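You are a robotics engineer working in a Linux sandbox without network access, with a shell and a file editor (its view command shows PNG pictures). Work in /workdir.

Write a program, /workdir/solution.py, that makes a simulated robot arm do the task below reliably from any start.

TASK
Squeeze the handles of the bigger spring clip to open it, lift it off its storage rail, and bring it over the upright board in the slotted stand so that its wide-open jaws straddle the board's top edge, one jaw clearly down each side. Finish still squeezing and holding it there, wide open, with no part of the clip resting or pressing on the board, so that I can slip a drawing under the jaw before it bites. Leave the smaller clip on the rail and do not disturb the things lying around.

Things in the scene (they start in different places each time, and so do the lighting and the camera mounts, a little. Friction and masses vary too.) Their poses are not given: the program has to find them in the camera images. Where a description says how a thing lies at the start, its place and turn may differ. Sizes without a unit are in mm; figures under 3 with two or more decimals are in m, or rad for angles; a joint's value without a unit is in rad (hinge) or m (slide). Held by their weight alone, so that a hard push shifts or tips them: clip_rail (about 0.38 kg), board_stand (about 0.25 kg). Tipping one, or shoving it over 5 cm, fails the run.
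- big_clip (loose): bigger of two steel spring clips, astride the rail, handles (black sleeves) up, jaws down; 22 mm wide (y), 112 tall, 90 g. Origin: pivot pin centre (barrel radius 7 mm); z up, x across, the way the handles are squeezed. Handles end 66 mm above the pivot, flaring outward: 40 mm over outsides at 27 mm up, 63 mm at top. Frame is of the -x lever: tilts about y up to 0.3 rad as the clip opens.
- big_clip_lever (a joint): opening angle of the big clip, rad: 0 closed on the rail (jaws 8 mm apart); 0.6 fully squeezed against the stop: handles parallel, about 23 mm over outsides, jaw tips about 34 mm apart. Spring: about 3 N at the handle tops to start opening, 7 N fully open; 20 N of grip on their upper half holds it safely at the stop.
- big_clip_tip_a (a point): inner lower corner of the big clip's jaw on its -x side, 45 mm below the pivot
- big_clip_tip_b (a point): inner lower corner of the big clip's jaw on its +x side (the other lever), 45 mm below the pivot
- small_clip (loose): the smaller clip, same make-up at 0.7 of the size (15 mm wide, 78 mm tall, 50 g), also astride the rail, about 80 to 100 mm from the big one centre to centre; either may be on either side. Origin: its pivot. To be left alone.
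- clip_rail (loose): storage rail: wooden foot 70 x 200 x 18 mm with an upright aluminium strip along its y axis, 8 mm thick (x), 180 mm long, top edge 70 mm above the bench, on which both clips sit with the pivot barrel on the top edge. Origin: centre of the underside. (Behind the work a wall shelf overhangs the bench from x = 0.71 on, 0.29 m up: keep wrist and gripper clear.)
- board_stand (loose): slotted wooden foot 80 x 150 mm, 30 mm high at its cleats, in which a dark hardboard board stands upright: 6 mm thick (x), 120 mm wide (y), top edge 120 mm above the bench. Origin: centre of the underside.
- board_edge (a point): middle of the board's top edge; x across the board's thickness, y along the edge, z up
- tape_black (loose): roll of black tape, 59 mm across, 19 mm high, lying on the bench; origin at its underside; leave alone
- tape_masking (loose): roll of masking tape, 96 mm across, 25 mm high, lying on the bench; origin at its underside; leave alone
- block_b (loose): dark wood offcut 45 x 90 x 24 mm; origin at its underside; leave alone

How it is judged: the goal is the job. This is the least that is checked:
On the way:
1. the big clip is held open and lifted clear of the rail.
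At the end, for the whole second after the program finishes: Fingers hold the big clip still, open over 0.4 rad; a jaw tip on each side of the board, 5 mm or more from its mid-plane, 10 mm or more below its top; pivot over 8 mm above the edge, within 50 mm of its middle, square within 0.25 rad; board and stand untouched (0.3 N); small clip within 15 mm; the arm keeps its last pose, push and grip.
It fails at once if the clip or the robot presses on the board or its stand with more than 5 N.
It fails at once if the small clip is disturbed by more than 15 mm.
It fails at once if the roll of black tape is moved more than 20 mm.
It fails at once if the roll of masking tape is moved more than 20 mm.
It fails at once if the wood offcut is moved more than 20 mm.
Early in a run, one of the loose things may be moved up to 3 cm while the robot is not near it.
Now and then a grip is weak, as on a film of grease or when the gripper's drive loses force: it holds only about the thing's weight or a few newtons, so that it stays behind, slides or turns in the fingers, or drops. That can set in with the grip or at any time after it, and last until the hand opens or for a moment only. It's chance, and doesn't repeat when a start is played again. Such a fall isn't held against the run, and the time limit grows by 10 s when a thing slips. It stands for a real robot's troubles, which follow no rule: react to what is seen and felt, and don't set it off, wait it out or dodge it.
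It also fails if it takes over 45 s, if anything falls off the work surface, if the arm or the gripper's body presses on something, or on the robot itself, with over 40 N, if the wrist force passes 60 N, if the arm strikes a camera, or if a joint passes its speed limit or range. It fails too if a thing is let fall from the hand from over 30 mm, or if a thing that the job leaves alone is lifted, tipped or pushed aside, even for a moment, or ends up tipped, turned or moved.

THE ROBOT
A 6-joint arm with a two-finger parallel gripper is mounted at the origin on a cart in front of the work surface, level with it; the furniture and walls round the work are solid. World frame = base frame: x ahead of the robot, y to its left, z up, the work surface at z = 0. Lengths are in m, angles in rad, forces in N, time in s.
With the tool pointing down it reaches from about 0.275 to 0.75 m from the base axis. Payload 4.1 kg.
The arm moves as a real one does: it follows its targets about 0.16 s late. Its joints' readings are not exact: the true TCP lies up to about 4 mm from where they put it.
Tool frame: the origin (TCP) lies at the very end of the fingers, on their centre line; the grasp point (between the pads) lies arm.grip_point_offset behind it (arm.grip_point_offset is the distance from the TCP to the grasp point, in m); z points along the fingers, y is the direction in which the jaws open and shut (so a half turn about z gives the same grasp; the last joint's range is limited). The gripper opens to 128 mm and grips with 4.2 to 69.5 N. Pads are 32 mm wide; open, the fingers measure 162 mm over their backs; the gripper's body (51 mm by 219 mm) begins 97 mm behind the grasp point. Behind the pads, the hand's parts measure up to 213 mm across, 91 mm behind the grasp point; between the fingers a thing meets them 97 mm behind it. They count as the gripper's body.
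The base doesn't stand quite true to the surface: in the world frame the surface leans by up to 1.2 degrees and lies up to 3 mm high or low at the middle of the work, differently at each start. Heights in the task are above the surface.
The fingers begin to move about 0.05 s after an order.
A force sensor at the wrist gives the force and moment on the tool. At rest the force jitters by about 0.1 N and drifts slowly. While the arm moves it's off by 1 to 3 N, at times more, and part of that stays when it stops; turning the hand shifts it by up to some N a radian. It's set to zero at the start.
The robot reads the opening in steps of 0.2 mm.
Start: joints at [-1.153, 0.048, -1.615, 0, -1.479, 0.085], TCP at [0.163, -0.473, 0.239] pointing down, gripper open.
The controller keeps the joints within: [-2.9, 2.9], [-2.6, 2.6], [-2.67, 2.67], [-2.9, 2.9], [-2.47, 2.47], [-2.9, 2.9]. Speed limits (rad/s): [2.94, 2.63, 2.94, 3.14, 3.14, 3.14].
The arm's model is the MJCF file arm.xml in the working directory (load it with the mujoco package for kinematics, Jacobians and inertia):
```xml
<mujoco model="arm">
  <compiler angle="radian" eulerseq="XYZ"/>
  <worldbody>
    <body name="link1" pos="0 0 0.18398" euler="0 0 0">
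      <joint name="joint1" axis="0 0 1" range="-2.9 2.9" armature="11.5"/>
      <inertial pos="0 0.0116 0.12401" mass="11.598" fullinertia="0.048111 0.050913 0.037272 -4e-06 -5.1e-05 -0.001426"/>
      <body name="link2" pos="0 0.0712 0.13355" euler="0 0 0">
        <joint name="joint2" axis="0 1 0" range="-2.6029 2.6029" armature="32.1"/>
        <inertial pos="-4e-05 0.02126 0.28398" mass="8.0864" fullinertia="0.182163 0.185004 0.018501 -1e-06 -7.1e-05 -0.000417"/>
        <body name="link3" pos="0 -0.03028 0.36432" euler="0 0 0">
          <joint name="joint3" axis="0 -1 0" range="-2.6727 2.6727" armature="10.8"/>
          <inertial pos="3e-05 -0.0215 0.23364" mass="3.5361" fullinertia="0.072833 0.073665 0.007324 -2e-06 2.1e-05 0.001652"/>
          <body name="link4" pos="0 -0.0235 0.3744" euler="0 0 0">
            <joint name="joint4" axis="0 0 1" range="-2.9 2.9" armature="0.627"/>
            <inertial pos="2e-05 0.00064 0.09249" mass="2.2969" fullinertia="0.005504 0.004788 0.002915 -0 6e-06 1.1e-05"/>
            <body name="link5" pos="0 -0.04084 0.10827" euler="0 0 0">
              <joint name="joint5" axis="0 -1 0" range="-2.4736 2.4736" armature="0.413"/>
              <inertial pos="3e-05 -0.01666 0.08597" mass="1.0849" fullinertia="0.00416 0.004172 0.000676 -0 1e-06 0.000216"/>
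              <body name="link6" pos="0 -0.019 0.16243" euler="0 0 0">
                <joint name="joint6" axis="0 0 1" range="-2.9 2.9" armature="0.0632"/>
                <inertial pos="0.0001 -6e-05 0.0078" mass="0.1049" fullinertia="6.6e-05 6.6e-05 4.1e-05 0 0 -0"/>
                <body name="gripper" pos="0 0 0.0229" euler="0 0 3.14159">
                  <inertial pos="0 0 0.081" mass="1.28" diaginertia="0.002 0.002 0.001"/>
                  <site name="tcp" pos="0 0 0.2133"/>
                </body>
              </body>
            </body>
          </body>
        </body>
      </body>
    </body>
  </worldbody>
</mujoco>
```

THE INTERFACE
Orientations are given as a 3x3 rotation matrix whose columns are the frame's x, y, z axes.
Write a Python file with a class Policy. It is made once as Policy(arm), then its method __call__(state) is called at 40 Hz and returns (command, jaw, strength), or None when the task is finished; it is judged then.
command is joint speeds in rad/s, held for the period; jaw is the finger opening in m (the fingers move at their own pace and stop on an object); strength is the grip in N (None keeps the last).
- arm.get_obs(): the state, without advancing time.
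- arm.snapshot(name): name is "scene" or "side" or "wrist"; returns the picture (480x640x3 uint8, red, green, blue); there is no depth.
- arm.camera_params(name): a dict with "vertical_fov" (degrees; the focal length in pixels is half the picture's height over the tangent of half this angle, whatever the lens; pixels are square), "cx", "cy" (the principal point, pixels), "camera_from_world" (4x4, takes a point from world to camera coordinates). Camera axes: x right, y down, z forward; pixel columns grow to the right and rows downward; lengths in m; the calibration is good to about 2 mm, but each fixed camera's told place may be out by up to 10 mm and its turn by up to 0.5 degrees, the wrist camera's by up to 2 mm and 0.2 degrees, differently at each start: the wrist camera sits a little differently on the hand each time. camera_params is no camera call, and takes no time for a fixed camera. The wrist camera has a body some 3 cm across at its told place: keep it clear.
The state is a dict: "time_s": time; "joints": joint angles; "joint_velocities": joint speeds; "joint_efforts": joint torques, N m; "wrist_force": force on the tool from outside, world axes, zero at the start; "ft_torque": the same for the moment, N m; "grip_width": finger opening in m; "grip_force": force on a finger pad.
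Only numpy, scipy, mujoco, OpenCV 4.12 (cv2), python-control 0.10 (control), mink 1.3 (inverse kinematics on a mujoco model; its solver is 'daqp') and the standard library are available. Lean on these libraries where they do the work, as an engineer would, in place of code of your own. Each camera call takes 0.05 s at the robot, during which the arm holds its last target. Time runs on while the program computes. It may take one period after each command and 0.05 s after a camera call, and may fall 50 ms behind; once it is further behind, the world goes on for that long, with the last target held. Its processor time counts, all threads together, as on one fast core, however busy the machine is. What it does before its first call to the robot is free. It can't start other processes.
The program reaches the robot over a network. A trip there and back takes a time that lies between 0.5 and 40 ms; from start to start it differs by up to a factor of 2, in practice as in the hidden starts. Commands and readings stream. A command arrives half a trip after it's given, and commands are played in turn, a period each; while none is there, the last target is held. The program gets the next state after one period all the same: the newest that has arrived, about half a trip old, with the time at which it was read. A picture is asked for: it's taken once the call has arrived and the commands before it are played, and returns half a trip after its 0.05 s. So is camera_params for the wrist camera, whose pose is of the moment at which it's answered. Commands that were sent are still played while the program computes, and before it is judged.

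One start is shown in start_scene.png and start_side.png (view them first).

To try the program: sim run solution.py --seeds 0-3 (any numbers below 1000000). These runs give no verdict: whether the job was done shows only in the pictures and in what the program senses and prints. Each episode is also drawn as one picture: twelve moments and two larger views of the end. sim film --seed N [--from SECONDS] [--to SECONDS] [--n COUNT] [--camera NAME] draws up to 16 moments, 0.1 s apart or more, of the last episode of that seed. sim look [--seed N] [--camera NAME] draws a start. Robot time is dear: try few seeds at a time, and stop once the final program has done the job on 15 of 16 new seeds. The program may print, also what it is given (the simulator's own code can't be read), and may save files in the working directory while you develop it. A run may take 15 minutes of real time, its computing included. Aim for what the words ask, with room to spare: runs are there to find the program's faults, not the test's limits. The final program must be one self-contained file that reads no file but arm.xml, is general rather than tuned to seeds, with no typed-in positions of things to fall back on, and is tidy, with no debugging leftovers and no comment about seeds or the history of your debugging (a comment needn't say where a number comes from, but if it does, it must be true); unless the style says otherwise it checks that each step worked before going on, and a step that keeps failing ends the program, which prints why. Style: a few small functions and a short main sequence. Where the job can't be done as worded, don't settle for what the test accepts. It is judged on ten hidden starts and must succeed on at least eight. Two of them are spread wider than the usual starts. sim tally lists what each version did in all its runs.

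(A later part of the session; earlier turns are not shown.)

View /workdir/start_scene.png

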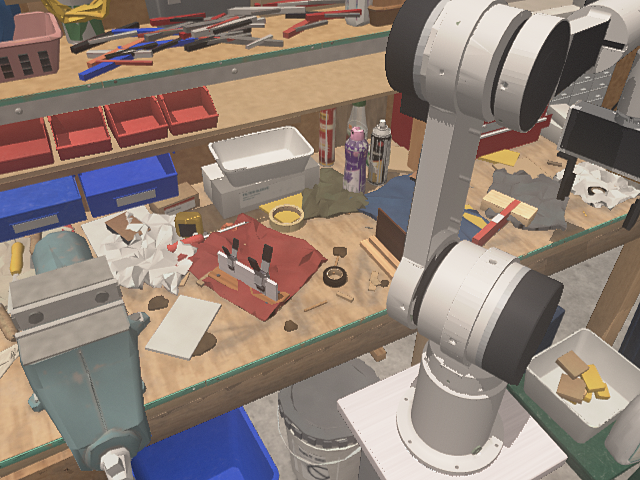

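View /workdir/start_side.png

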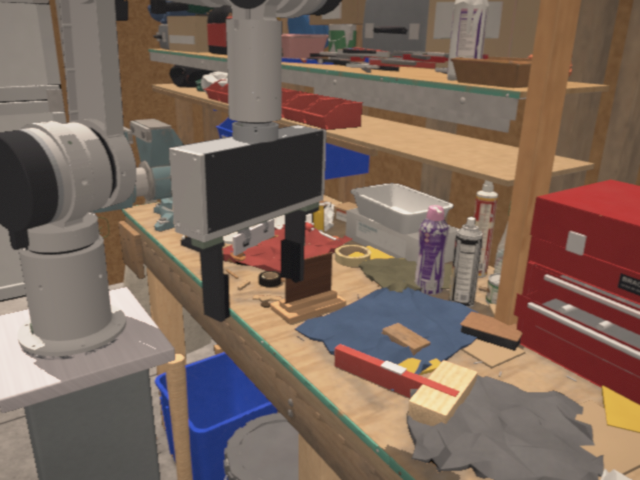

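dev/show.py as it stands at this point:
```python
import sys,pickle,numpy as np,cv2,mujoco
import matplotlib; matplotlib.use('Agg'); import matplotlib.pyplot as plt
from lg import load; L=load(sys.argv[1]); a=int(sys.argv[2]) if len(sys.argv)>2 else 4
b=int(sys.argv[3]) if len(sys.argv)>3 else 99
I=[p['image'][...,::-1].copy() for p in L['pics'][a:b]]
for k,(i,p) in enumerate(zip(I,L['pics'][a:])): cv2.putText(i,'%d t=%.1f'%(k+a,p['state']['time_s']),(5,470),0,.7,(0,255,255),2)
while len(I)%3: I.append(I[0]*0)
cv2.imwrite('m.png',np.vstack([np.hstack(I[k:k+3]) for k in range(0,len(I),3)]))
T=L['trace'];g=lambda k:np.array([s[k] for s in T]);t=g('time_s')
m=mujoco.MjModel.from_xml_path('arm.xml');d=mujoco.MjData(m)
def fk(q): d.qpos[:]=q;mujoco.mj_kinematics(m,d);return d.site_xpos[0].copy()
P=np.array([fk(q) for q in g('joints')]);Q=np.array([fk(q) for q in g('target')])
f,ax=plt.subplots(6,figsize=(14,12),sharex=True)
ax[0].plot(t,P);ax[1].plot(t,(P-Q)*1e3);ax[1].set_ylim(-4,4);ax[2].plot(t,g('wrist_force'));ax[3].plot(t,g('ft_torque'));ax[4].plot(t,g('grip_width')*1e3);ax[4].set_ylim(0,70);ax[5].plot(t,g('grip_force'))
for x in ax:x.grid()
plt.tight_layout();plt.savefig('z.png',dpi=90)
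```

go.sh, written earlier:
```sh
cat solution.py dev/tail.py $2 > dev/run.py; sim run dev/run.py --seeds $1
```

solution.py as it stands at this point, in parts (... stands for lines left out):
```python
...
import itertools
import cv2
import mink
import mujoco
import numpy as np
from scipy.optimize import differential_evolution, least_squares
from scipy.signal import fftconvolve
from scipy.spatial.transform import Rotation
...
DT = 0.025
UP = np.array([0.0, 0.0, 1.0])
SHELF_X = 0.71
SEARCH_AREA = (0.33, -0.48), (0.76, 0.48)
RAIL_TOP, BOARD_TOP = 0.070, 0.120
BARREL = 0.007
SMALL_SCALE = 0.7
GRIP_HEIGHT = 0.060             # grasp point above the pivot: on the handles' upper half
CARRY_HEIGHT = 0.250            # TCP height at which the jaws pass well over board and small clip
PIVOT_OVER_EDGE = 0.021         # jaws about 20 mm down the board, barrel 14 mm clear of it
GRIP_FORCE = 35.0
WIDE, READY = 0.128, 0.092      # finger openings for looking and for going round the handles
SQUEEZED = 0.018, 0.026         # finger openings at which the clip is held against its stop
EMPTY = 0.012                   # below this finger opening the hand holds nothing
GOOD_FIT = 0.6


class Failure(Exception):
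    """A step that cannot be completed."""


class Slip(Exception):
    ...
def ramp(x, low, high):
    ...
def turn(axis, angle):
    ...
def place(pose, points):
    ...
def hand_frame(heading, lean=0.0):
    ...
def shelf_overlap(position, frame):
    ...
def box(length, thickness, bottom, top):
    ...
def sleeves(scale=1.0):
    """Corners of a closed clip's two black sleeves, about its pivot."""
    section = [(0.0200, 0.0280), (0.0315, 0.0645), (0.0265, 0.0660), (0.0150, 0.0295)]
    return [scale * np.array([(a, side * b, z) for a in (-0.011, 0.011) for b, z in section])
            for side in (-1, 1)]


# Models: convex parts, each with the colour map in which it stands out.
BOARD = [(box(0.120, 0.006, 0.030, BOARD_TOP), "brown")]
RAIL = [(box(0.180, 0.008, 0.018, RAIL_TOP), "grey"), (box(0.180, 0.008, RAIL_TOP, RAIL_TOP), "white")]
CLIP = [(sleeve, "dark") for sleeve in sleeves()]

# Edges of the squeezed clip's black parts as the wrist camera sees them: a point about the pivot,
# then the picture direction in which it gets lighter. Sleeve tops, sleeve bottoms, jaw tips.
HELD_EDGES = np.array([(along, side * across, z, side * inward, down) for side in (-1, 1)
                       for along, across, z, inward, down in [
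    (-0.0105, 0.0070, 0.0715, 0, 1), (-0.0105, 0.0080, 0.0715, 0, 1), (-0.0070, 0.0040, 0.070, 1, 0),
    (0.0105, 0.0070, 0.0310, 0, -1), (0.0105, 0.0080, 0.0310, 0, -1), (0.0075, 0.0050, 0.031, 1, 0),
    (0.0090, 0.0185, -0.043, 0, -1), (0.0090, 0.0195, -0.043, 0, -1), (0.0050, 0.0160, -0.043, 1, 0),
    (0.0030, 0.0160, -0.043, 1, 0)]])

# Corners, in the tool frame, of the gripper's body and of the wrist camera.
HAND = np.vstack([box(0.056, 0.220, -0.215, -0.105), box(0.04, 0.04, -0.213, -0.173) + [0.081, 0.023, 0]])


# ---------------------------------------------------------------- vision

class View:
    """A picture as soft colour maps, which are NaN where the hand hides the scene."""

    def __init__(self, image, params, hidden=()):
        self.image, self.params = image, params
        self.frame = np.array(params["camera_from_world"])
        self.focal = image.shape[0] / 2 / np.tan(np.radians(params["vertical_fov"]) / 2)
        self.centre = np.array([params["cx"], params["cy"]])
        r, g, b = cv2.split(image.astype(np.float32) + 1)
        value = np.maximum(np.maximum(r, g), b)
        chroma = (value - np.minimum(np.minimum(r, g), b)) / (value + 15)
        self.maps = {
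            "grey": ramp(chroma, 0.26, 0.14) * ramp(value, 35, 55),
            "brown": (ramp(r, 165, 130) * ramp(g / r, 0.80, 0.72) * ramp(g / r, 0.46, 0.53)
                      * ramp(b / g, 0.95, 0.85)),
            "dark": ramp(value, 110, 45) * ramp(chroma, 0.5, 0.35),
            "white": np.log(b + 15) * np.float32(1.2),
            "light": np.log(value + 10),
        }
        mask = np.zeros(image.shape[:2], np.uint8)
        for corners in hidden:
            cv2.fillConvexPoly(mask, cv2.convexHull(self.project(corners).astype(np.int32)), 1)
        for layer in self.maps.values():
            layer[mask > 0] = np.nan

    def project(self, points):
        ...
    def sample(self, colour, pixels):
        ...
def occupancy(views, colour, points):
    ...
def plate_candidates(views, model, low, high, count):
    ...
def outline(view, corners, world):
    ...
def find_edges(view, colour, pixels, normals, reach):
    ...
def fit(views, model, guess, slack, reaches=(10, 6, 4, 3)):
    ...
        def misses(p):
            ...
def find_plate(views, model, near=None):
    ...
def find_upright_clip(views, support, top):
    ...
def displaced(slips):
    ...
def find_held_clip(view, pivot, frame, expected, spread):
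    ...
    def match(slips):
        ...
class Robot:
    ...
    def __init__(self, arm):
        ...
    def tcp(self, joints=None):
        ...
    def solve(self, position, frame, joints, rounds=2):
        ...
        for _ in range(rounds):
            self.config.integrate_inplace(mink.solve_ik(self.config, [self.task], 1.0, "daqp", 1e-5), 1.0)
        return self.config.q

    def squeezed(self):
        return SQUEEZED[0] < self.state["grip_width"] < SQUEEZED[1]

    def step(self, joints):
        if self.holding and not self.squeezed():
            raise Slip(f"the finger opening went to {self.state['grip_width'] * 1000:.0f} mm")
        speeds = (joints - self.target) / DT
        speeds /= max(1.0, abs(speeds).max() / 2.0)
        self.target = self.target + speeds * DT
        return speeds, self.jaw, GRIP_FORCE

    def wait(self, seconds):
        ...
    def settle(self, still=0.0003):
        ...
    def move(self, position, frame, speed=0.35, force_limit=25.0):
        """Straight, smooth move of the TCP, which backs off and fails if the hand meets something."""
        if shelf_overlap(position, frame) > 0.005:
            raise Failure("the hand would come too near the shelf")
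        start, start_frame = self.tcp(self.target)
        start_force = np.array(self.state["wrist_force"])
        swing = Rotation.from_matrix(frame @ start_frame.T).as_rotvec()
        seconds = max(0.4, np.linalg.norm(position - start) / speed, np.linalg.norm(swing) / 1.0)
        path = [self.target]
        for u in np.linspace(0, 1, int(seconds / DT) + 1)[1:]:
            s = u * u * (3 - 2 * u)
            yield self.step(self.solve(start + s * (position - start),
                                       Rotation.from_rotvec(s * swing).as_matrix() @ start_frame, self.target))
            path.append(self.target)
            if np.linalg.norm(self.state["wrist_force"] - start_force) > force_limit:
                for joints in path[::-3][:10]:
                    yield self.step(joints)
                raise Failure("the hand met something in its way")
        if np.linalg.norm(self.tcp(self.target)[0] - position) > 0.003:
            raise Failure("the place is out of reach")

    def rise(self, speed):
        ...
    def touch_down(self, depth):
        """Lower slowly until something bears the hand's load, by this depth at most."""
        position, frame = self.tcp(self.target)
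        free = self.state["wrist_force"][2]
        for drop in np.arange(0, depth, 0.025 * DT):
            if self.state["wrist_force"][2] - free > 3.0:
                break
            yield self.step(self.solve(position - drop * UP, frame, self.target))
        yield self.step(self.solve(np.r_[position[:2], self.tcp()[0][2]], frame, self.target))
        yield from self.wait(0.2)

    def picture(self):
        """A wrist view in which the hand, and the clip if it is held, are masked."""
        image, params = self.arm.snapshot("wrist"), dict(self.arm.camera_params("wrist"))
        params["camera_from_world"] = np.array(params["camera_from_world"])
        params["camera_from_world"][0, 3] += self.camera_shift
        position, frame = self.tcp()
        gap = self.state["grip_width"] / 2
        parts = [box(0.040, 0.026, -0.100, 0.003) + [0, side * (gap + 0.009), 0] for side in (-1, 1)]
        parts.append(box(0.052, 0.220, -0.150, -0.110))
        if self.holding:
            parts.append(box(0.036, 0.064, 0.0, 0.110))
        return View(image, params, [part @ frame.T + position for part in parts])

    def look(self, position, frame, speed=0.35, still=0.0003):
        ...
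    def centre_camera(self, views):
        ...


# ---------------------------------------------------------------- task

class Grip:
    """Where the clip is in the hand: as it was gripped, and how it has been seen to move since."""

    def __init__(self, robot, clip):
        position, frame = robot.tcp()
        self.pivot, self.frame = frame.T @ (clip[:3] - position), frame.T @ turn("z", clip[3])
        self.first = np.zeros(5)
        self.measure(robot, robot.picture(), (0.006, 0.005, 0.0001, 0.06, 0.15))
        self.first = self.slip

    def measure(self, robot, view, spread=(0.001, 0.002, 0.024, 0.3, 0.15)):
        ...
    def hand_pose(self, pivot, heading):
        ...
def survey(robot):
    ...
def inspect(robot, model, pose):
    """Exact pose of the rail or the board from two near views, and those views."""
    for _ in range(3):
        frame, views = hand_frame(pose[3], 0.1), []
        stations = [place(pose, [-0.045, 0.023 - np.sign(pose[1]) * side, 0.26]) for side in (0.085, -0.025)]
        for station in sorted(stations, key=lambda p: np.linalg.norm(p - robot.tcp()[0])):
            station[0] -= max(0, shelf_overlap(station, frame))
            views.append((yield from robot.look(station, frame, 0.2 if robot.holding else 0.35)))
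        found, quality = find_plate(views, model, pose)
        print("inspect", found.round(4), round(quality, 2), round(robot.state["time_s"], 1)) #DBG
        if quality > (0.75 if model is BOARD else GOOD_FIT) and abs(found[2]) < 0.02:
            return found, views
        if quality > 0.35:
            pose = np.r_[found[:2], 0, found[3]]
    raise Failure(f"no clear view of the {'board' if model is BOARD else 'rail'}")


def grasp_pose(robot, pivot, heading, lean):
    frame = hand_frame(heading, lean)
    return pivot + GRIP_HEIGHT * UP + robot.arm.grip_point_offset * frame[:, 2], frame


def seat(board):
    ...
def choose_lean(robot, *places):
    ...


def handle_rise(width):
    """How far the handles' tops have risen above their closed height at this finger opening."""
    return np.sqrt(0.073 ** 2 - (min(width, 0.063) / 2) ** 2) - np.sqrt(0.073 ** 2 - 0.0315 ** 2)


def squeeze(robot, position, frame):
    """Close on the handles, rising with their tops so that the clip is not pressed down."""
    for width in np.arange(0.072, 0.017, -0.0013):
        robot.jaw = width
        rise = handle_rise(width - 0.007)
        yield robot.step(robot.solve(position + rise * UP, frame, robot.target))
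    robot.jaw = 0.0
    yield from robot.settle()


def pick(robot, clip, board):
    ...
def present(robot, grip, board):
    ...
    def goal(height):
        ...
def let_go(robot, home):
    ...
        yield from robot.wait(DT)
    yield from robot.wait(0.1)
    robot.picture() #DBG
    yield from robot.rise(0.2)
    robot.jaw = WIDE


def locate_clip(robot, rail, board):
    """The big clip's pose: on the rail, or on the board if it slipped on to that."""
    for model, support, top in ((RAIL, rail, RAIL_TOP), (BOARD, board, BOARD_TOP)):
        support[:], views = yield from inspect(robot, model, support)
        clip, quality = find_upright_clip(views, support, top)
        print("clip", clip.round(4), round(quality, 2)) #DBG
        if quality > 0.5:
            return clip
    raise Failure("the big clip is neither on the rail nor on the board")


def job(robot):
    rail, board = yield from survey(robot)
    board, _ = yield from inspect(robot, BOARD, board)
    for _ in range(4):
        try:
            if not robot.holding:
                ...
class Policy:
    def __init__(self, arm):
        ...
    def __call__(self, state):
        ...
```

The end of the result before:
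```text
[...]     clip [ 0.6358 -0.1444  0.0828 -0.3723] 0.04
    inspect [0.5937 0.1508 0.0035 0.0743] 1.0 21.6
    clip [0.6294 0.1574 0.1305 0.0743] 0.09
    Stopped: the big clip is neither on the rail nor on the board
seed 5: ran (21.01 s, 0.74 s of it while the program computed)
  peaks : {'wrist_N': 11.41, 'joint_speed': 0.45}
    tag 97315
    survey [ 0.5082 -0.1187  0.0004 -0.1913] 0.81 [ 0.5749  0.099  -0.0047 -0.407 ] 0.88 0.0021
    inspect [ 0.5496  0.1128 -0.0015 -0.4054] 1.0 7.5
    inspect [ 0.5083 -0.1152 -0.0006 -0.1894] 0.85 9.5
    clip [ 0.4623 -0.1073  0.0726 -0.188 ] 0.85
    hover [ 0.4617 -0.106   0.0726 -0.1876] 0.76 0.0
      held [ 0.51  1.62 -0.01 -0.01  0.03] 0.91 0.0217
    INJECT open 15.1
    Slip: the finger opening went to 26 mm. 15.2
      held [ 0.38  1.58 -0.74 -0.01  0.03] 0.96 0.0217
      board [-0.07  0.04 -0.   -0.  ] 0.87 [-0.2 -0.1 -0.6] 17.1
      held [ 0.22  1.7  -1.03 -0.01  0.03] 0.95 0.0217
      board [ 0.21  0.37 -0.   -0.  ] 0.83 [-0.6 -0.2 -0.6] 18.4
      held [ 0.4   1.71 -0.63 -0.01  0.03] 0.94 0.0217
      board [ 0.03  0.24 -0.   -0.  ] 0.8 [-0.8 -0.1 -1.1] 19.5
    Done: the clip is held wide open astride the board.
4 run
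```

```bash
cd /workdir; python dev/show.py 72292 10; sim film --seed 18 --from 14.3 --to 15.9 --n 12 --camera side
```

View /workdir/m.png

```text
picture: /workdir/pics/part_0_18.png
```

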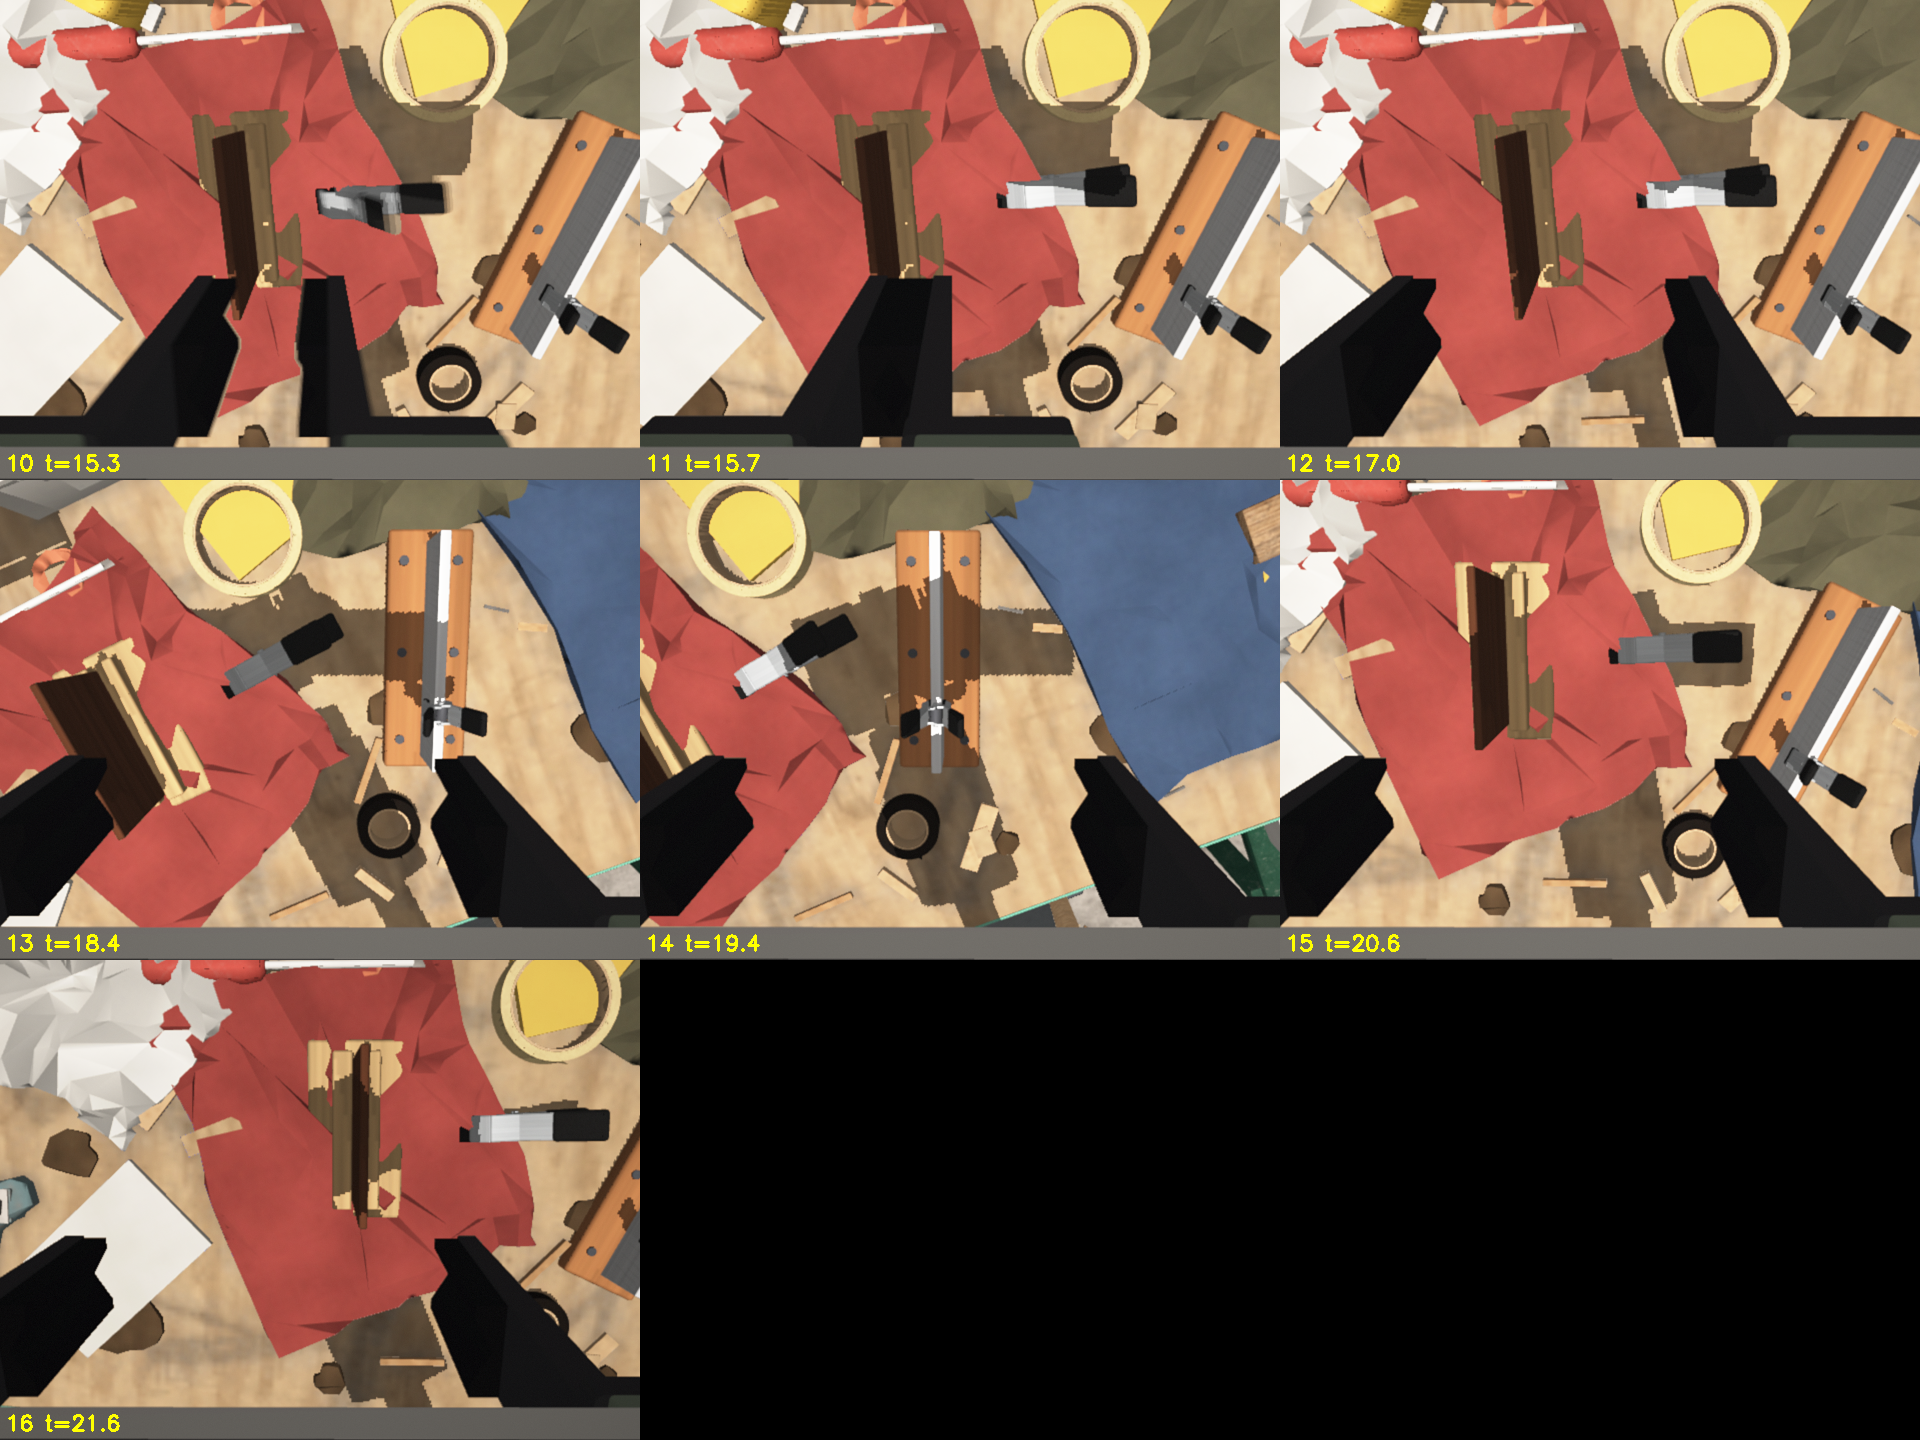

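```bash
cd /workdir; python - <<'E'
s=open('solution.py').read()
s=s.replace("ramp(r, 165, 130)","ramp(r, 195, 155)")
s=s.replace("(0.0090, 0.0185, -0.043, 0, -1), (0.0090, 0.0195, -0.043, 0, -1), (0.0050, 0.0160, -0.043, 1, 0),\n    (0.0030,","(0.0075, 0.0185, -0.043, 0, -1), (0.0075, 0.0195, -0.043, 0, -1), (0.0035, 0.0160, -0.043, 1, 0),\n    (0.0015,")
s=s.replace("shelf_overlap(position, frame) > 0.005","shelf_overlap(position, frame) > 0.007")
open('solution.py','w').write(s)
E
cat > dev/stress.py <<'E'
exec(open('dev/fake.py').read())
def mk(p,g): return View(np.clip(p['image']*np.array(g),0,255).astype(np.uint8),p['params'],p['hidden'])
G=[(1,1,1),(.6,.6,.6),(1.35,1.35,1.35),(1.08,1,.88),(.92,1,1.1)]
for tag in sys.argv[1:]:
    P=load(tag)['pics']; ref=None
    for g in G:
        V=[mk(p,g) for p in P[:8]]
        r,qr=find_plate(V[:4],RAIL); b,qb=find_plate(V[:4],BOARD)
        b2,qb2=find_plate(V[4:6],BOARD,b); r2,qr2=find_plate(V[6:8],RAIL,r); c,qc=find_upright_clip(V[6:8],r2,RAIL_TOP)
        x=np.array([r,b,b2,c])[:,:3]
        if ref is None: ref=x
        print(tag,g,np.round([qr,qb,qb2,qr2,qc],2),np.round(np.linalg.norm(x-ref,axis=1)*1e3,1))
E
(python dev/stress.py 00846 79213 > a1 & python dev/stress.py 95757 52135 > a2 & python dev/stress.py 44379 36762 > a3 & python dev/stress.py 72292 97315 >a4; wait); cat a1 a2 a3 a4; rm a?
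```

```text
00846 (1, 1, 1) [0.8  0.88 1.   0.83 0.78] [0. 0. 0. 0.]
00846 (0.6, 0.6, 0.6) [0.79 0.89 1.   0.84 0.71] [0.1 0.2 0.3 2.8]
00846 (1.35, 1.35, 1.35) [0.79 0.87 1.   0.83 0.82] [0.1 0.2 0.9 0.1]
00846 (1.08, 1, 0.88) [0.8  0.81 0.92 0.83 0.76] [0.5 0.4 0.7 0.2]
00846 (0.92, 1, 1.1) [0.82 0.85 1.   0.82 0.8 ] [0.4 0.6 0.4 0.2]
79213 (1, 1, 1) [0.81 0.74 0.99 0.83 0.77] [0. 0. 0. 0.]
79213 (0.6, 0.6, 0.6) [0.83 0.73 0.98 0.81 0.73] [0.1 0.5 0.2 2.7]
79213 (1.35, 1.35, 1.35) [0.81 0.74 1.   0.79 0.79] [0.2 0.2 0.5 0.2]
79213 (1.08, 1, 0.88) [0.82 0.65 0.87 0.83 0.74] [0.7 2.6 0.5 0.2]
79213 (0.92, 1, 1.1) [0.23 0.78 0.97 0.7  0.8 ] [179.4   1.6   0.5   0.2]
95757 (1, 1, 1) [0.79 0.99 0.95 0.79 0.81] [0. 0. 0. 0.]
95757 (0.6, 0.6, 0.6) [0.77 0.99 0.95 0.78 0.82] [0.  0.1 0.4 0.6]
95757 (1.35, 1.35, 1.35) [0.77 0.9  0.91 0.76 0.77] [0.4 6.1 1.6 1. ]
95757 (1.08, 1, 0.88) [0.76 0.95 0.86 0.8  0.86] [0.  1.1 0.3 0.1]
95757 (0.92, 1, 1.1) [0.76 0.83 0.73 0.79 0.86] [0.2 1.7 0.7 0.2]
52135 (1, 1, 1) [0.86 0.6  0.96 0.82 0.81] [0. 0. 0. 0.]
52135 (0.6, 0.6, 0.6) [0.86 0.6  0.91 0.84 0.7 ] [0.  0.2 0.4 1.2]
52135 (1.35, 1.35, 1.35) [0.86 0.57 0.94 0.83 0.82] [0.1 0.5 0.7 0.4]
52135 (1.08, 1, 0.88) [0.82 0.4  0.59 0.8  0.82] [1.  1.1 1.1 0.3]
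52135 (0.92, 1, 1.1) [0.85 0.61 0.25 0.81 0.82] [  0.1 355.2 348.7   0. ]
44379 (1, 1, 1) [0.82 0.93 0.98 0.82 0.75] [0. 0. 0. 0.]
44379 (0.6, 0.6, 0.6) [0.83 0.92 0.95 0.82 0.64] [0.2 0.3 0.4 0.2]
44379 (1.35, 1.35, 1.35) [0.82 0.95 0.99 0.82 0.79] [0.2 0.3 0.7 0.4]
44379 (1.08, 1, 0.88) [0.34 0.74 0.83 0.14 0.  ] [228.9   0.9   0.6 219.5]
44379 (0.92, 1, 1.1) [0.85 0.84 0.81 0.83 0.75] [0.3 2.5 1.5 0.1]
36762 (1, 1, 1) [0.83 0.89 1.   0.86 0.82] [0. 0. 0. 0.]
36762 (0.6, 0.6, 0.6) [0.82 0.91 1.   0.87 0.79] [0.  0.2 0.9 0.5]
36762 (1.35, 1.35, 1.35) [0.84 0.91 0.99 0.84 0.85] [0.1 0.3 0.3 0.4]
36762 (1.08, 1, 0.88) [0.83 0.91 1.   0.86 0.77] [0.5 0.  0.5 0.1]
36762 (0.92, 1, 1.1) [0.85 0.86 0.97 0.85 0.86] [0.1 0.6 0.9 0.2]
72292 (1, 1, 1) [0.79 0.63 0.98 0.8  0.83] [0. 0. 0. 0.]
72292 (0.6, 0.6, 0.6) [0.81 0.63 0.98 0.79 0.75] [0.  0.2 0.2 0.1]
72292 (1.35, 1.35, 1.35) [0.8  0.62 1.   0.79 0.77] [0.3 1.1 0.4 0.2]
72292 (1.08, 1, 0.88) [0.8  0.63 0.87 0.79 0.79] [0.1 1.5 0.5 0.2]
72292 (0.92, 1, 1.1) [0.79 0.63 0.96 0.77 0.8 ] [0.4 0.9 0.3 0.3]
97315 (1, 1, 1) [0.81 0.88 1.   0.85 0.85] [0. 0. 0. 0.]
97315 (0.6, 0.6, 0.6) [0.79 0.86 0.99 0.84 0.65] [0.1 0.1 0.4 2. ]
97315 (1.35, 1.35, 1.35) [0.8  0.89 1.   0.76 0.84] [0.4 1.6 1.  0.2]
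97315 (1.08, 1, 0.88) [0.83 0.89 0.86 0.86 0.81] [0.2 0.9 0.7 0.1]
97315 (0.92, 1, 1.1) [0.81 0.85 0.97 0.82 0.87] [0.5 0.6 0.2 0.3]
```

```bash
cd /workdir; python - <<'E'
exec(open('dev/fake.py').read())
np.set_printoptions(precision=2)
for tag in tags():
    P=load(tag)['pics'][:4]; V=[View(p['image'],p['params'],p['hidden']) for p in P]
    r,_=find_plate(V,RAIL); pts=place(r,np.array([(a,0,z) for a in np.linspace(-.085,.085,40) for z in (.03,.05,.07)]))
    px=[]
    for v in V:
        u=v.project(pts).round().astype(int); u=u[(u[:,0]>0)&(u[:,0]<639)&(u[:,1]>0)&(u[:,1]<280)]; px.append(v.image[u[:,1],u[:,0]])
    px=np.vstack(px).astype(float); px=px[(px.max(1)<240)&(px.max(1)>60)]
    f=lambda c:np.array([np.median(c[:,0]/c[:,1]),np.median(c[:,2]/c[:,1])])
    body=[f(p['image'][444:456].reshape(-1,3)+1.) for p in load(tag)['pics'][:9:2]]
    a=np.vstack([p['image'][:270:4,::4].reshape(-1,3) for p in P])+1.; k=(a[:,1]/a[:,0]>.7)&(a[:,1]/a[:,0]<.95)&(a[:,2]/a[:,1]<.92)&(a[:,2]/a[:,1]>.6)&(a[:,0]>130)&(a[:,0]<245)
    print(tag,'rail',f(px),'wood',f(a[k]),'body',*body,np.median(P[0]['image'][444:456]), [(lambda c:(c.min(),c.max()))(np.where(np.median(P[0]['image'][420:,430:470,1],1)>55)[0]+420)])
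E
```

```text
00846 rail [1.02 0.99] wood [1.2  0.75] body [1.03 0.94] [1.04 0.94] [1.03 0.94] [1.04 0.94] [1.03 0.94] 120.0 [(np.int64(420), np.int64(468))]
12968 rail [1.01 0.95] wood [1.19 0.75] body [1.07 0.93] [1.07 0.94] [1.08 0.94] [1.07 0.94] [1.07 0.94] 95.0 [(np.int64(420), np.int64(471))]
17791 rail [1.02 1.01] wood [1.19 0.79] body [1.03 1.  ] [1.03 1.  ] [1.03 1.  ] [1.04 1.  ] [1.03 1.  ] 195.0 [(np.int64(420), np.int64(472))]
26481 rail [1.07 0.97] wood [1.17 0.78] body [1.02 0.99] [1.02 0.99] [1.02 0.99] [1.02 0.98] [1.01 0.99] 140.0 [(np.int64(420), np.int64(470))]
36762 rail [1.01 0.95] wood [1.2  0.74] body [1.05 0.92] [1.05 0.93] [1.06 0.93] [1.05 0.93] [1.05 0.93] 143.0 [(np.int64(420), np.int64(467))]
44379 rail [1.06 1.  ] wood [1.17 0.78] body [1.02 0.99] [1.02 0.99] [1.02 0.99] [1.02 0.99] [1.02 0.99] 125.0 [(np.int64(420), np.int64(477))]
52135 rail [1.01 1.02] wood [1.2  0.77] body [1.03 0.98] [1.03 0.98] [1.04 0.97] [1.04 0.97] [1.03 0.98] 93.0 [(np.int64(420), np.int64(473))]
56320 rail [0.99 1.02] wood [1.16 0.78] body [1. 1.] [1. 1.] [1. 1.] [1. 1.] [1. 1.] 117.0 [(np.int64(420), np.int64(473))]
72292 rail [1.01 0.99] wood [1.19 0.76] body [1.04 0.95] [1.04 0.95] [1.04 0.95] [1.04 0.95] [1.03 0.95] 101.0 [(np.int64(420), np.int64(479))]
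79213 rail [0.97 1.04] wood [1.14 0.81] body [0.99 1.01] [1.   1.01] [0.99 1.02] [1.   1.02] [1.   1.02] 140.0 [(np.int64(420), np.int64(468))]
87461 rail [1.   1.03] wood [1.17 0.78] body [1.02 1.  ] [1.01 0.99] [1.01 1.  ] [1.02 0.99] [1.02 1.  ] 102.0 [(np.int64(420), np.int64(468))]
87836 rail [1.05 1.02] wood [1.17 0.78] body [1.02 0.99] [1.01 0.99] 111.0 [(np.int64(420), np.int64(469))]
95757 rail [0.98 1.  ] wood [1.15 0.8 ] body [1.01 1.01] [1.01 1.01] [1.01 1.02] [1.01 1.01] [1.01 1.01] 149.0 [(np.int64(420), np.int64(472))]
97315 rail [1.   0.97] wood [1.15 0.77] body [1.03 0.95] [1.04 0.96] [1.03 0.96] [1.03 0.95] [1.03 0.96] 113.0 [(np.int64(420), np.int64(456))]
```

```bash
cd /workdir; python - <<'E'
s=open('solution.py').read()
s=s.replace('''class View:
    """A picture as soft colour maps, which are NaN where the hand hides the scene."""
''','''def white_balanced(image):
    """The picture with its colour cast removed, judged by the gripper's grey body at the bottom."""
    grey = np.median(image[BODY_ROWS, ::4].reshape(-1, 3), 0).astype(np.float32) + 1
    return image * np.clip(grey[1] / grey, 0.85, 1.15)


class View:
    """A wrist picture as soft colour maps, which are NaN where the hand hides the scene."""
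''').replace("cv2.split(image.astype(np.float32) + 1)","cv2.split(white_balanced(image) + 1)")
s=s.replace("GOOD_FIT = 0.6\n","BODY_ROWS = slice(446, 456)     # rows of a wrist picture that show the gripper's body\n").replace("0.75 if model is BOARD else GOOD_FIT","0.75 if model is BOARD else 0.6")
a=s.index("def pick(")
b=s.index("class Policy")
s=s[:a]+'''def approach(robot, rail, board):
    """Bring the open fingers round the big clip's handles. Returns the clip's pose."""
    for _ in range(2):
        clip = yield from locate_clip(robot, rail, board)
        lean = choose_lean(robot, clip, seat(board))
        position, frame = grasp_pose(robot, clip[:3], clip[3], lean)
        robot.jaw = READY
        view = yield from robot.look(position + 0.045 * UP, frame, 0.25)
        clip, quality = fit([view], CLIP, clip, (0.003, 0.003, 0.00005, 0.002), (8, 4, 3))
        print("hover", clip.round(4), round(quality, 2), lean) #DBG
        if quality > 0.45:
            position, frame = grasp_pose(robot, clip[:3] - handle_rise(SQUEEZED[0]) * UP, clip[3], lean)
            yield from robot.move(position, frame, 0.08, force_limit=10)
            yield from robot.wait(0.1)
            return clip
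        robot.jaw = WIDE
        yield from robot.rise(0.2)
    raise Failure("the clip is not where it was seen")


def squeeze(robot):
    """Close on the handles, rising with their tops to spare the rail. Returns the hand's pose."""
    position, frame = robot.tcp(robot.target)
    for width in np.arange(0.072, 0.017, -0.0013):
        robot.jaw = width
        rise = handle_rise(width - 0.007)   # the arm lags the fingers, so it is sent ahead
        yield robot.step(robot.solve(position + rise * UP, frame, robot.target))
    robot.jaw = 0.0
    yield from robot.settle()
    return robot.tcp(robot.target)


def present(robot, grip, board):
    """Lift the clip, carry it to the board and lower it astride the edge, looking at both at each stop."""
    def goal(height):
        return grip.hand_pose(seat(board)[:3] + height * UP, board[3])

    def check(height, speed):
        view = yield from robot.look(*goal(height), speed)
        grip.measure(robot, view)
        seen, quality = fit([view], BOARD, board, (0.003, 0.003, 0.00005, 0.01))
        print("  board", ((seen - board) * [1e3, 1e3, 1e3, 1]).round(2), round(quality, 2), ((goal(height)[0] - robot.tcp()[0]) * 1e3).round(1), round(robot.state["time_s"], 1)) #DBG
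        in_place = quality > 0.45 and np.linalg.norm(seen[:2] - board[:2]) < 0.006
        if in_place:
            board[:] = seen
        return in_place

    yield from robot.rise(0.12)
    if not (yield from check(0.080, 0.22)):
        board[:], _ = yield from inspect(robot, BOARD, board)
        yield from robot.move(*goal(0.080), 0.15)
    yield from check(0.045, 0.05)
    for _ in range(4):
        yield from check(PIVOT_OVER_EDGE, 0.04)
        error = turn("z", -board[3]) @ (goal(PIVOT_OVER_EDGE)[0] - robot.tcp()[0])
        if (abs(error) < [0.010, 0.003, 0.004]).all():
            yield from robot.wait(0.2)
            return
    raise Failure("the clip does not stay in place over the board")


def put_back(robot, position, frame):
    """Return a badly held clip to the edge from which it was taken with this hand pose."""
    yield from robot.rise(0.1)
    for goal, speed in ((np.r_[position[:2], CARRY_HEIGHT], 0.2), (position + 0.065 * UP, 0.1)):
        yield from robot.move(goal, frame, speed)
        if robot.empty():
            return
    yield from robot.settle()
    robot.picture() #DBG
    yield from robot.touch_down(0.075)
    print("touch", robot.tcp()[0] - position, robot.state["grip_width"]) #DBG
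    robot.picture() #DBG
    if not robot.empty() and robot.tcp()[0][2] > position[2] + 0.026:
        raise Failure("the grip is too weak to open the clip, and it will not go back on its edge")


def let_go(robot, gripped_at):
    """Open the hand and rise clear, first putting the clip back if it still hangs in the fingers."""
    if not robot.empty() and np.linalg.norm(robot.tcp()[0] - gripped_at[0]) > 0.005:
        yield from put_back(robot, *gripped_at)
    for width in np.arange(READY if robot.empty() else robot.state["grip_width"], READY + 0.001, 0.002):
        robot.jaw = width
        yield from robot.wait(DT)
    yield from robot.wait(0.2)
    robot.picture() #DBG
    yield from robot.rise(0.2)
    robot.jaw = WIDE


def job(robot):
    rail, board = yield from survey(robot)
    board, _ = yield from inspect(robot, BOARD, board)
    grip = None
    for _ in range(4):
        try:
            if grip is None:
                clip = yield from approach(robot, rail, board)
                gripped_at = yield from squeeze(robot)
                grip = Grip(robot, clip)
            robot.holding = True
            yield from present(robot, grip, board)
            print("Done: the clip is held wide open astride the board.")
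            return
        except Slip as slip:
            print(f"Slip at {robot.state['time_s']:.1f} s: {slip}.")
            robot.holding, fingers_gave_way = False, not robot.squeezed()
            yield from robot.settle()
            robot.picture() #DBG
            if not (grip and fingers_gave_way and robot.squeezed()):
                grip = None
                yield from let_go(robot, gripped_at)
    raise Failure("the clip keeps slipping")


'''+s[b:]
# move locate_clip up, drop the old squeeze
a=s.index("def squeeze(robot, position, frame)"); b=s.index("def approach(")
s=s[:a]+s[b:]
s=s.replace("def grasp_pose(",'''def locate_clip(robot, rail, board):
    """The big clip's pose: on the rail, or on the board if it has slipped on to that."""
    for model, support, top in ((RAIL, rail, RAIL_TOP), (BOARD, board, BOARD_TOP)):
        support[:], views = yield from inspect(robot, model, support)
        clip, quality = find_upright_clip(views, support, top)
        print("clip", clip.round(4), round(quality, 2)) #DBG
        if quality > 0.45:
            return clip
    raise Failure("the big clip stands neither on the rail nor on the board")


def grasp_pose(''')
s=s.replace('''    def __init__(self, robot, clip):
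''','''    def __init__(self, robot, clip):
        robot.check_grip()
''')
s=s.replace('''    def step(self, joints):
        if self.holding and not self.squeezed():
            raise Slip(f"the finger opening went to {self.state['grip_width'] * 1000:.0f} mm")
''','''    def empty(self):
        return self.state["grip_width"] < EMPTY

    def check_grip(self):
        if not self.squeezed():
            raise Slip(f"the fingers are {self.state['grip_width'] * 1000:.0f} mm apart")

    def step(self, joints):
        if self.holding:
            self.check_grip()
''')
s=s.replace("0.025 * DT):","0.03 * DT):")
s=s.replace("if self.holding:\n            parts.append","if self.squeezed():\n            parts.append")
open('solution.py','w').write(s)
E
(python dev/stress.py 79213 > a1 & python dev/stress.py 52135 > a2 & python dev/stress.py 44379  > a3 & python dev/stress.py 95757 >a4; wait); cat a1 a2 a3 a4; rm a?
cat > dev/m2.py <<'E'
MODES={'36762':('shut',2.0,99),None:('none',99,0)}
_P3=Policy
class Policy(_P3):
    def __call__(self,state):
        out=super().__call__(state)
        if out and hasattr(self,'n') and not self.done and MODES.get(self.tag,[0])[0]=='shut':
            if out[1]>0.064: self.done=True
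            else: out=(out[0],0.0605,4.2)
        return out
_pres=present
def present(robot,grip,board):
    if _P.tag!='36762':
        robot.holding=False
        p,R=robot.tcp(robot.target)
        for robot.jaw in np.arange(.022,.07,.002): yield from robot.wait(DT)
        a={'87461':0.15,'12968':-0.15}.get(_P.tag,0); d={'87461':.008,'12968':.004}.get(_P.tag,.014)
        R2=R@turn('y',a); p2=p+.0115*(R2[:,2]-R[:,2])+(d-.006)*UP
        yield from robot.move(p2,R2); yield from robot.settle(); yield from squeeze(robot)
        print('SHIFTED',d,a); robot.holding=True
    yield from _pres(robot,grip,board)
E
bash dev/go.sh 17,7,8,9 "dev/inj.py dev/m2.py dev/touch.py"
```

```text
79213 (1, 1, 1) [0.82 0.74 0.99 0.83 0.77] [0. 0. 0. 0.]
79213 (0.6, 0.6, 0.6) [0.83 0.73 0.98 0.82 0.73] [0.1 0.5 0.3 2.7]
79213 (1.35, 1.35, 1.35) [0.81 0.74 1.   0.8  0.78] [0.2 0.1 0.6 0.2]
79213 (1.08, 1, 0.88) [0.82 0.73 0.99 0.83 0.77] [0.  0.1 0.  0. ]
79213 (0.92, 1, 1.1) [0.81 0.74 0.99 0.83 0.77] [0.  0.2 0.  0. ]
52135 (1, 1, 1) [0.86 0.6  0.98 0.82 0.81] [0. 0. 0. 0.]
52135 (0.6, 0.6, 0.6) [0.87 0.62 0.98 0.83 0.75] [0.2 0.2 0.  0.9]
52135 (1.35, 1.35, 1.35) [0.86 0.62 0.98 0.82 0.82] [0.1 0.3 0.5 0.4]
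52135 (1.08, 1, 0.88) [0.86 0.6  0.98 0.82 0.79] [0.  0.1 0.1 0. ]
52135 (0.92, 1, 1.1) [0.86 0.62 0.97 0.82 0.81] [0.  0.1 0.1 0. ]
44379 (1, 1, 1) [0.82 0.91 0.99 0.82 0.75] [0. 0. 0. 0.]
44379 (0.6, 0.6, 0.6) [0.85 0.89 0.98 0.82 0.64] [0.3 0.1 0.2 0.2]
44379 (1.35, 1.35, 1.35) [0.82 0.94 0.99 0.81 0.79] [0.2 0.5 0.6 0.4]
44379 (1.08, 1, 0.88) [0.82 0.91 0.98 0.83 0.75] [0. 0. 0. 0.]
44379 (0.92, 1, 1.1) [0.82 0.91 0.99 0.82 0.75] [0.  0.1 0.  0. ]
95757 (1, 1, 1) [0.79 0.99 0.94 0.79 0.81] [0. 0. 0. 0.]
95757 (0.6, 0.6, 0.6) [0.77 0.99 0.96 0.78 0.82] [0.  0.1 0.4 0.6]
95757 (1.35, 1.35, 1.35) [0.77 0.9  0.93 0.77 0.77] [0.4 6.  0.4 1. ]
95757 (1.08, 1, 0.88) [0.79 0.99 0.95 0.79 0.81] [0. 0. 0. 0.]
95757 (0.92, 1, 1.1) [0.79 0.99 0.94 0.79 0.81] [0.  0.  0.1 0. ]
seed 17: ran (40.15 s, 0.92 s of it while the program computed)
  peaks : {'wrist_N': 9.96, 'joint_speed': 0.47}
    tag 36762
    survey [ 0.5443  0.1226  0.0035 -0.1179] 0.84 [ 0.5519 -0.2295  0.0044  0.1004] 0.9 0.0012
    inspect [ 0.5532 -0.2445 -0.      0.103 ] 1.0 8.1
    inspect [ 0.5449  0.1253  0.0056 -0.1146] 0.86 10.9
    clip [ 0.5017  0.1299  0.0797 -0.1093] 0.83
    hover [ 0.5013  0.1309  0.0797 -0.1093] 0.86 0.0
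      held [ 0.28  0.96  0.   -0.04  0.02] 0.92 0.0217
    INJECT shut 16.65
    Slip at 16.7 s: the fingers are 34 mm apart.
    touch [ 0.00019436  0.00008352 -0.00545098] 0.060652
    inspect [ 0.5451  0.1252  0.0061 -0.1144] 0.83 25.9
    clip [ 0.5013  0.13    0.0817 -0.1058] 0.84
    hover [ 0.5008  0.1312  0.0817 -0.1061] 0.86 0.0
      held [ 0.19  0.44 -0.01 -0.04  0.02] 0.92 0.0217
      held [-0.04  0.52 -1.17 -0.04  0.01] 0.88 0.0217
      board [-0.15  0.06 -0.   -0.  ] 0.9 [-0.3 -0.4 -0.1] 33.1
      held [-0.09  0.59 -1.84 -0.03  0.02] 0.89 0.0217
      board [ 0.31  0.18 -0.   -0.  ] 0.9 [-0.4  0.2  0.1] 34.2
      held [-0.25  0.47 -1.22 -0.04  0.02] 0.89 0.0217
      board [ 0.11  0.19 -0.   -0.  ] 0.93 [-0.5  0.3 -1.2] 35.3
    Done: the clip is held wide open astride the board.
    TOUCH after mm 18.3 (14 expected)
seed 7: ran (26.19 s, 0.62 s of it while the program computed)
  peaks : {'wrist_N': 10.64, 'joint_speed': 0.45}
    tag 87461
    survey [ 0.5099 -0.252   0.0025 -0.2431] 0.82 [0.5098 0.2188 0.0103 0.2988] 0.87 0.001
    inspect [0.4987 0.2168 0.0047 0.2997] 0.98 6.8
    inspect [ 0.5086 -0.2493  0.0009 -0.2399] 0.85 9.2
    clip [ 0.4663 -0.2396  0.0743 -0.2314] 0.74
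    hover [ 0.4663 -0.2385  0.0742 -0.2314] 0.71 0.0
      held [ 0.87  0.07  0.   -0.03  0.03] 0.86 0.0217
    SHIFTED 0.008 0.15
      held [ 0.47  0.6  -3.02  0.11  0.02] 0.86 0.0215
      board [ 1.15  0.46  0.   -0.  ] 0.93 [1.8 1.2 3. ] 19.7
      held [ 0.75 -0.04 -1.28  0.1   0.02] 0.86 0.0215
      board [-0.73 -0.21 -0.   -0.  ] 0.6 [-0.4  0.6 -1.6] 21.2
      held [ 0.71  0.02 -1.35  0.1   0.02] 0.84 0.0215
      board [ 0.04  0.24 -0.   -0.  ] 0.63 [0.  0.  0.2] 22.3
    Done: the clip is held wide open astride the board.
    TOUCH after mm 12.3 (14 expected)
seed 8: ran (28.25 s, 0.74 s of it while the program computed)
  peaks : {'wrist_N': 9.16, 'joint_speed': 0.45}
    tag 12968
    survey [ 0.4602  0.2717 -0.0015  0.2584] 0.88 [ 0.5703 -0.2714 -0.0079 -0.1156] 0.78 0.0009
    inspect [ 0.5693 -0.265  -0.0002 -0.1114] 0.94 7.8
    inspect [0.4613 0.2735 0.0018 0.2629] 0.86 10.8
    clip [0.4204 0.2631 0.0752 0.2657] 0.82
    hover [0.4197 0.264  0.0752 0.265 ] 0.8 0.0
      held [ 0.49  0.89  0.   -0.02  0.01] 0.9 0.0217
    SHIFTED 0.004 -0.15
      held [ 0.3   0.7   3.03 -0.16  0.01] 0.94 0.0217
      board [-0.39 -0.53  0.    0.01] 0.9 [-1.6 -0.2 -3.8] 21.7
      held [ 0.24  0.75  2.82 -0.16  0.01] 0.95 0.0217
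      board [ 0.22  0.24  0.   -0.  ] 0.97 [-0.3  0.2 -1.9] 23.1
      held [ 0.21  0.77  2.83 -0.16  0.01] 0.94 0.0217
      board [ 0.47 -0.08  0.   -0.  ] 0.92 [-0.4  0.2 -0.6] 24.1
    Done: the clip is held wide open astride the board.
    TOUCH after mm 13.7 (14 expected)
seed 9: ran (24.97 s, 0.72 s of it while the program computed)
  peaks : {'wrist_N': 9.03, 'joint_speed': 0.53}
    tag 26481
    survey [ 0.5431 -0.1421  0.0081  0.2532] 0.82 [0.4755 0.0533 0.0011 0.3784] 0.8 0.0022
    inspect [ 0.4764  0.058  -0.0003  0.3837] 0.96 7.0
    inspect [ 0.543  -0.1386  0.0036  0.256 ] 0.86 9.5
    clip [ 0.5833 -0.1279  0.0763  0.2631] 0.74
    hover [ 0.5821 -0.1274  0.0763  0.2628] 0.73 0.0
      held [ 0.18 -0.19  0.   -0.01  0.02] 0.8 0.0217
    SHIFTED 0.014 0
      held [ 0.24  0.55 -9.76 -0.01 -0.02] 0.75 0.0212
      board [ 0.07 -0.64  0.    0.  ] 0.9 [-0.3  0.3 10.3] 18.4
      held [ 0.25  0.7  -9.28 -0.02 -0.01] 0.75 0.0212
      board [ 0.09 -0.09  0.    0.  ] 0.87 [-0.5 -0.1 -1. ] 19.6
      held [ 0.19  0.62 -9.53 -0.02 -0.02] 0.75 0.0212
      board [0.1  0.05 0.   0.  ] 0.83 [-0.5 -0.  -0.1] 20.6
    Done: the clip is held wide open astride the board.
    TOUCH after mm 15.1 (14 expected)
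4 run
```

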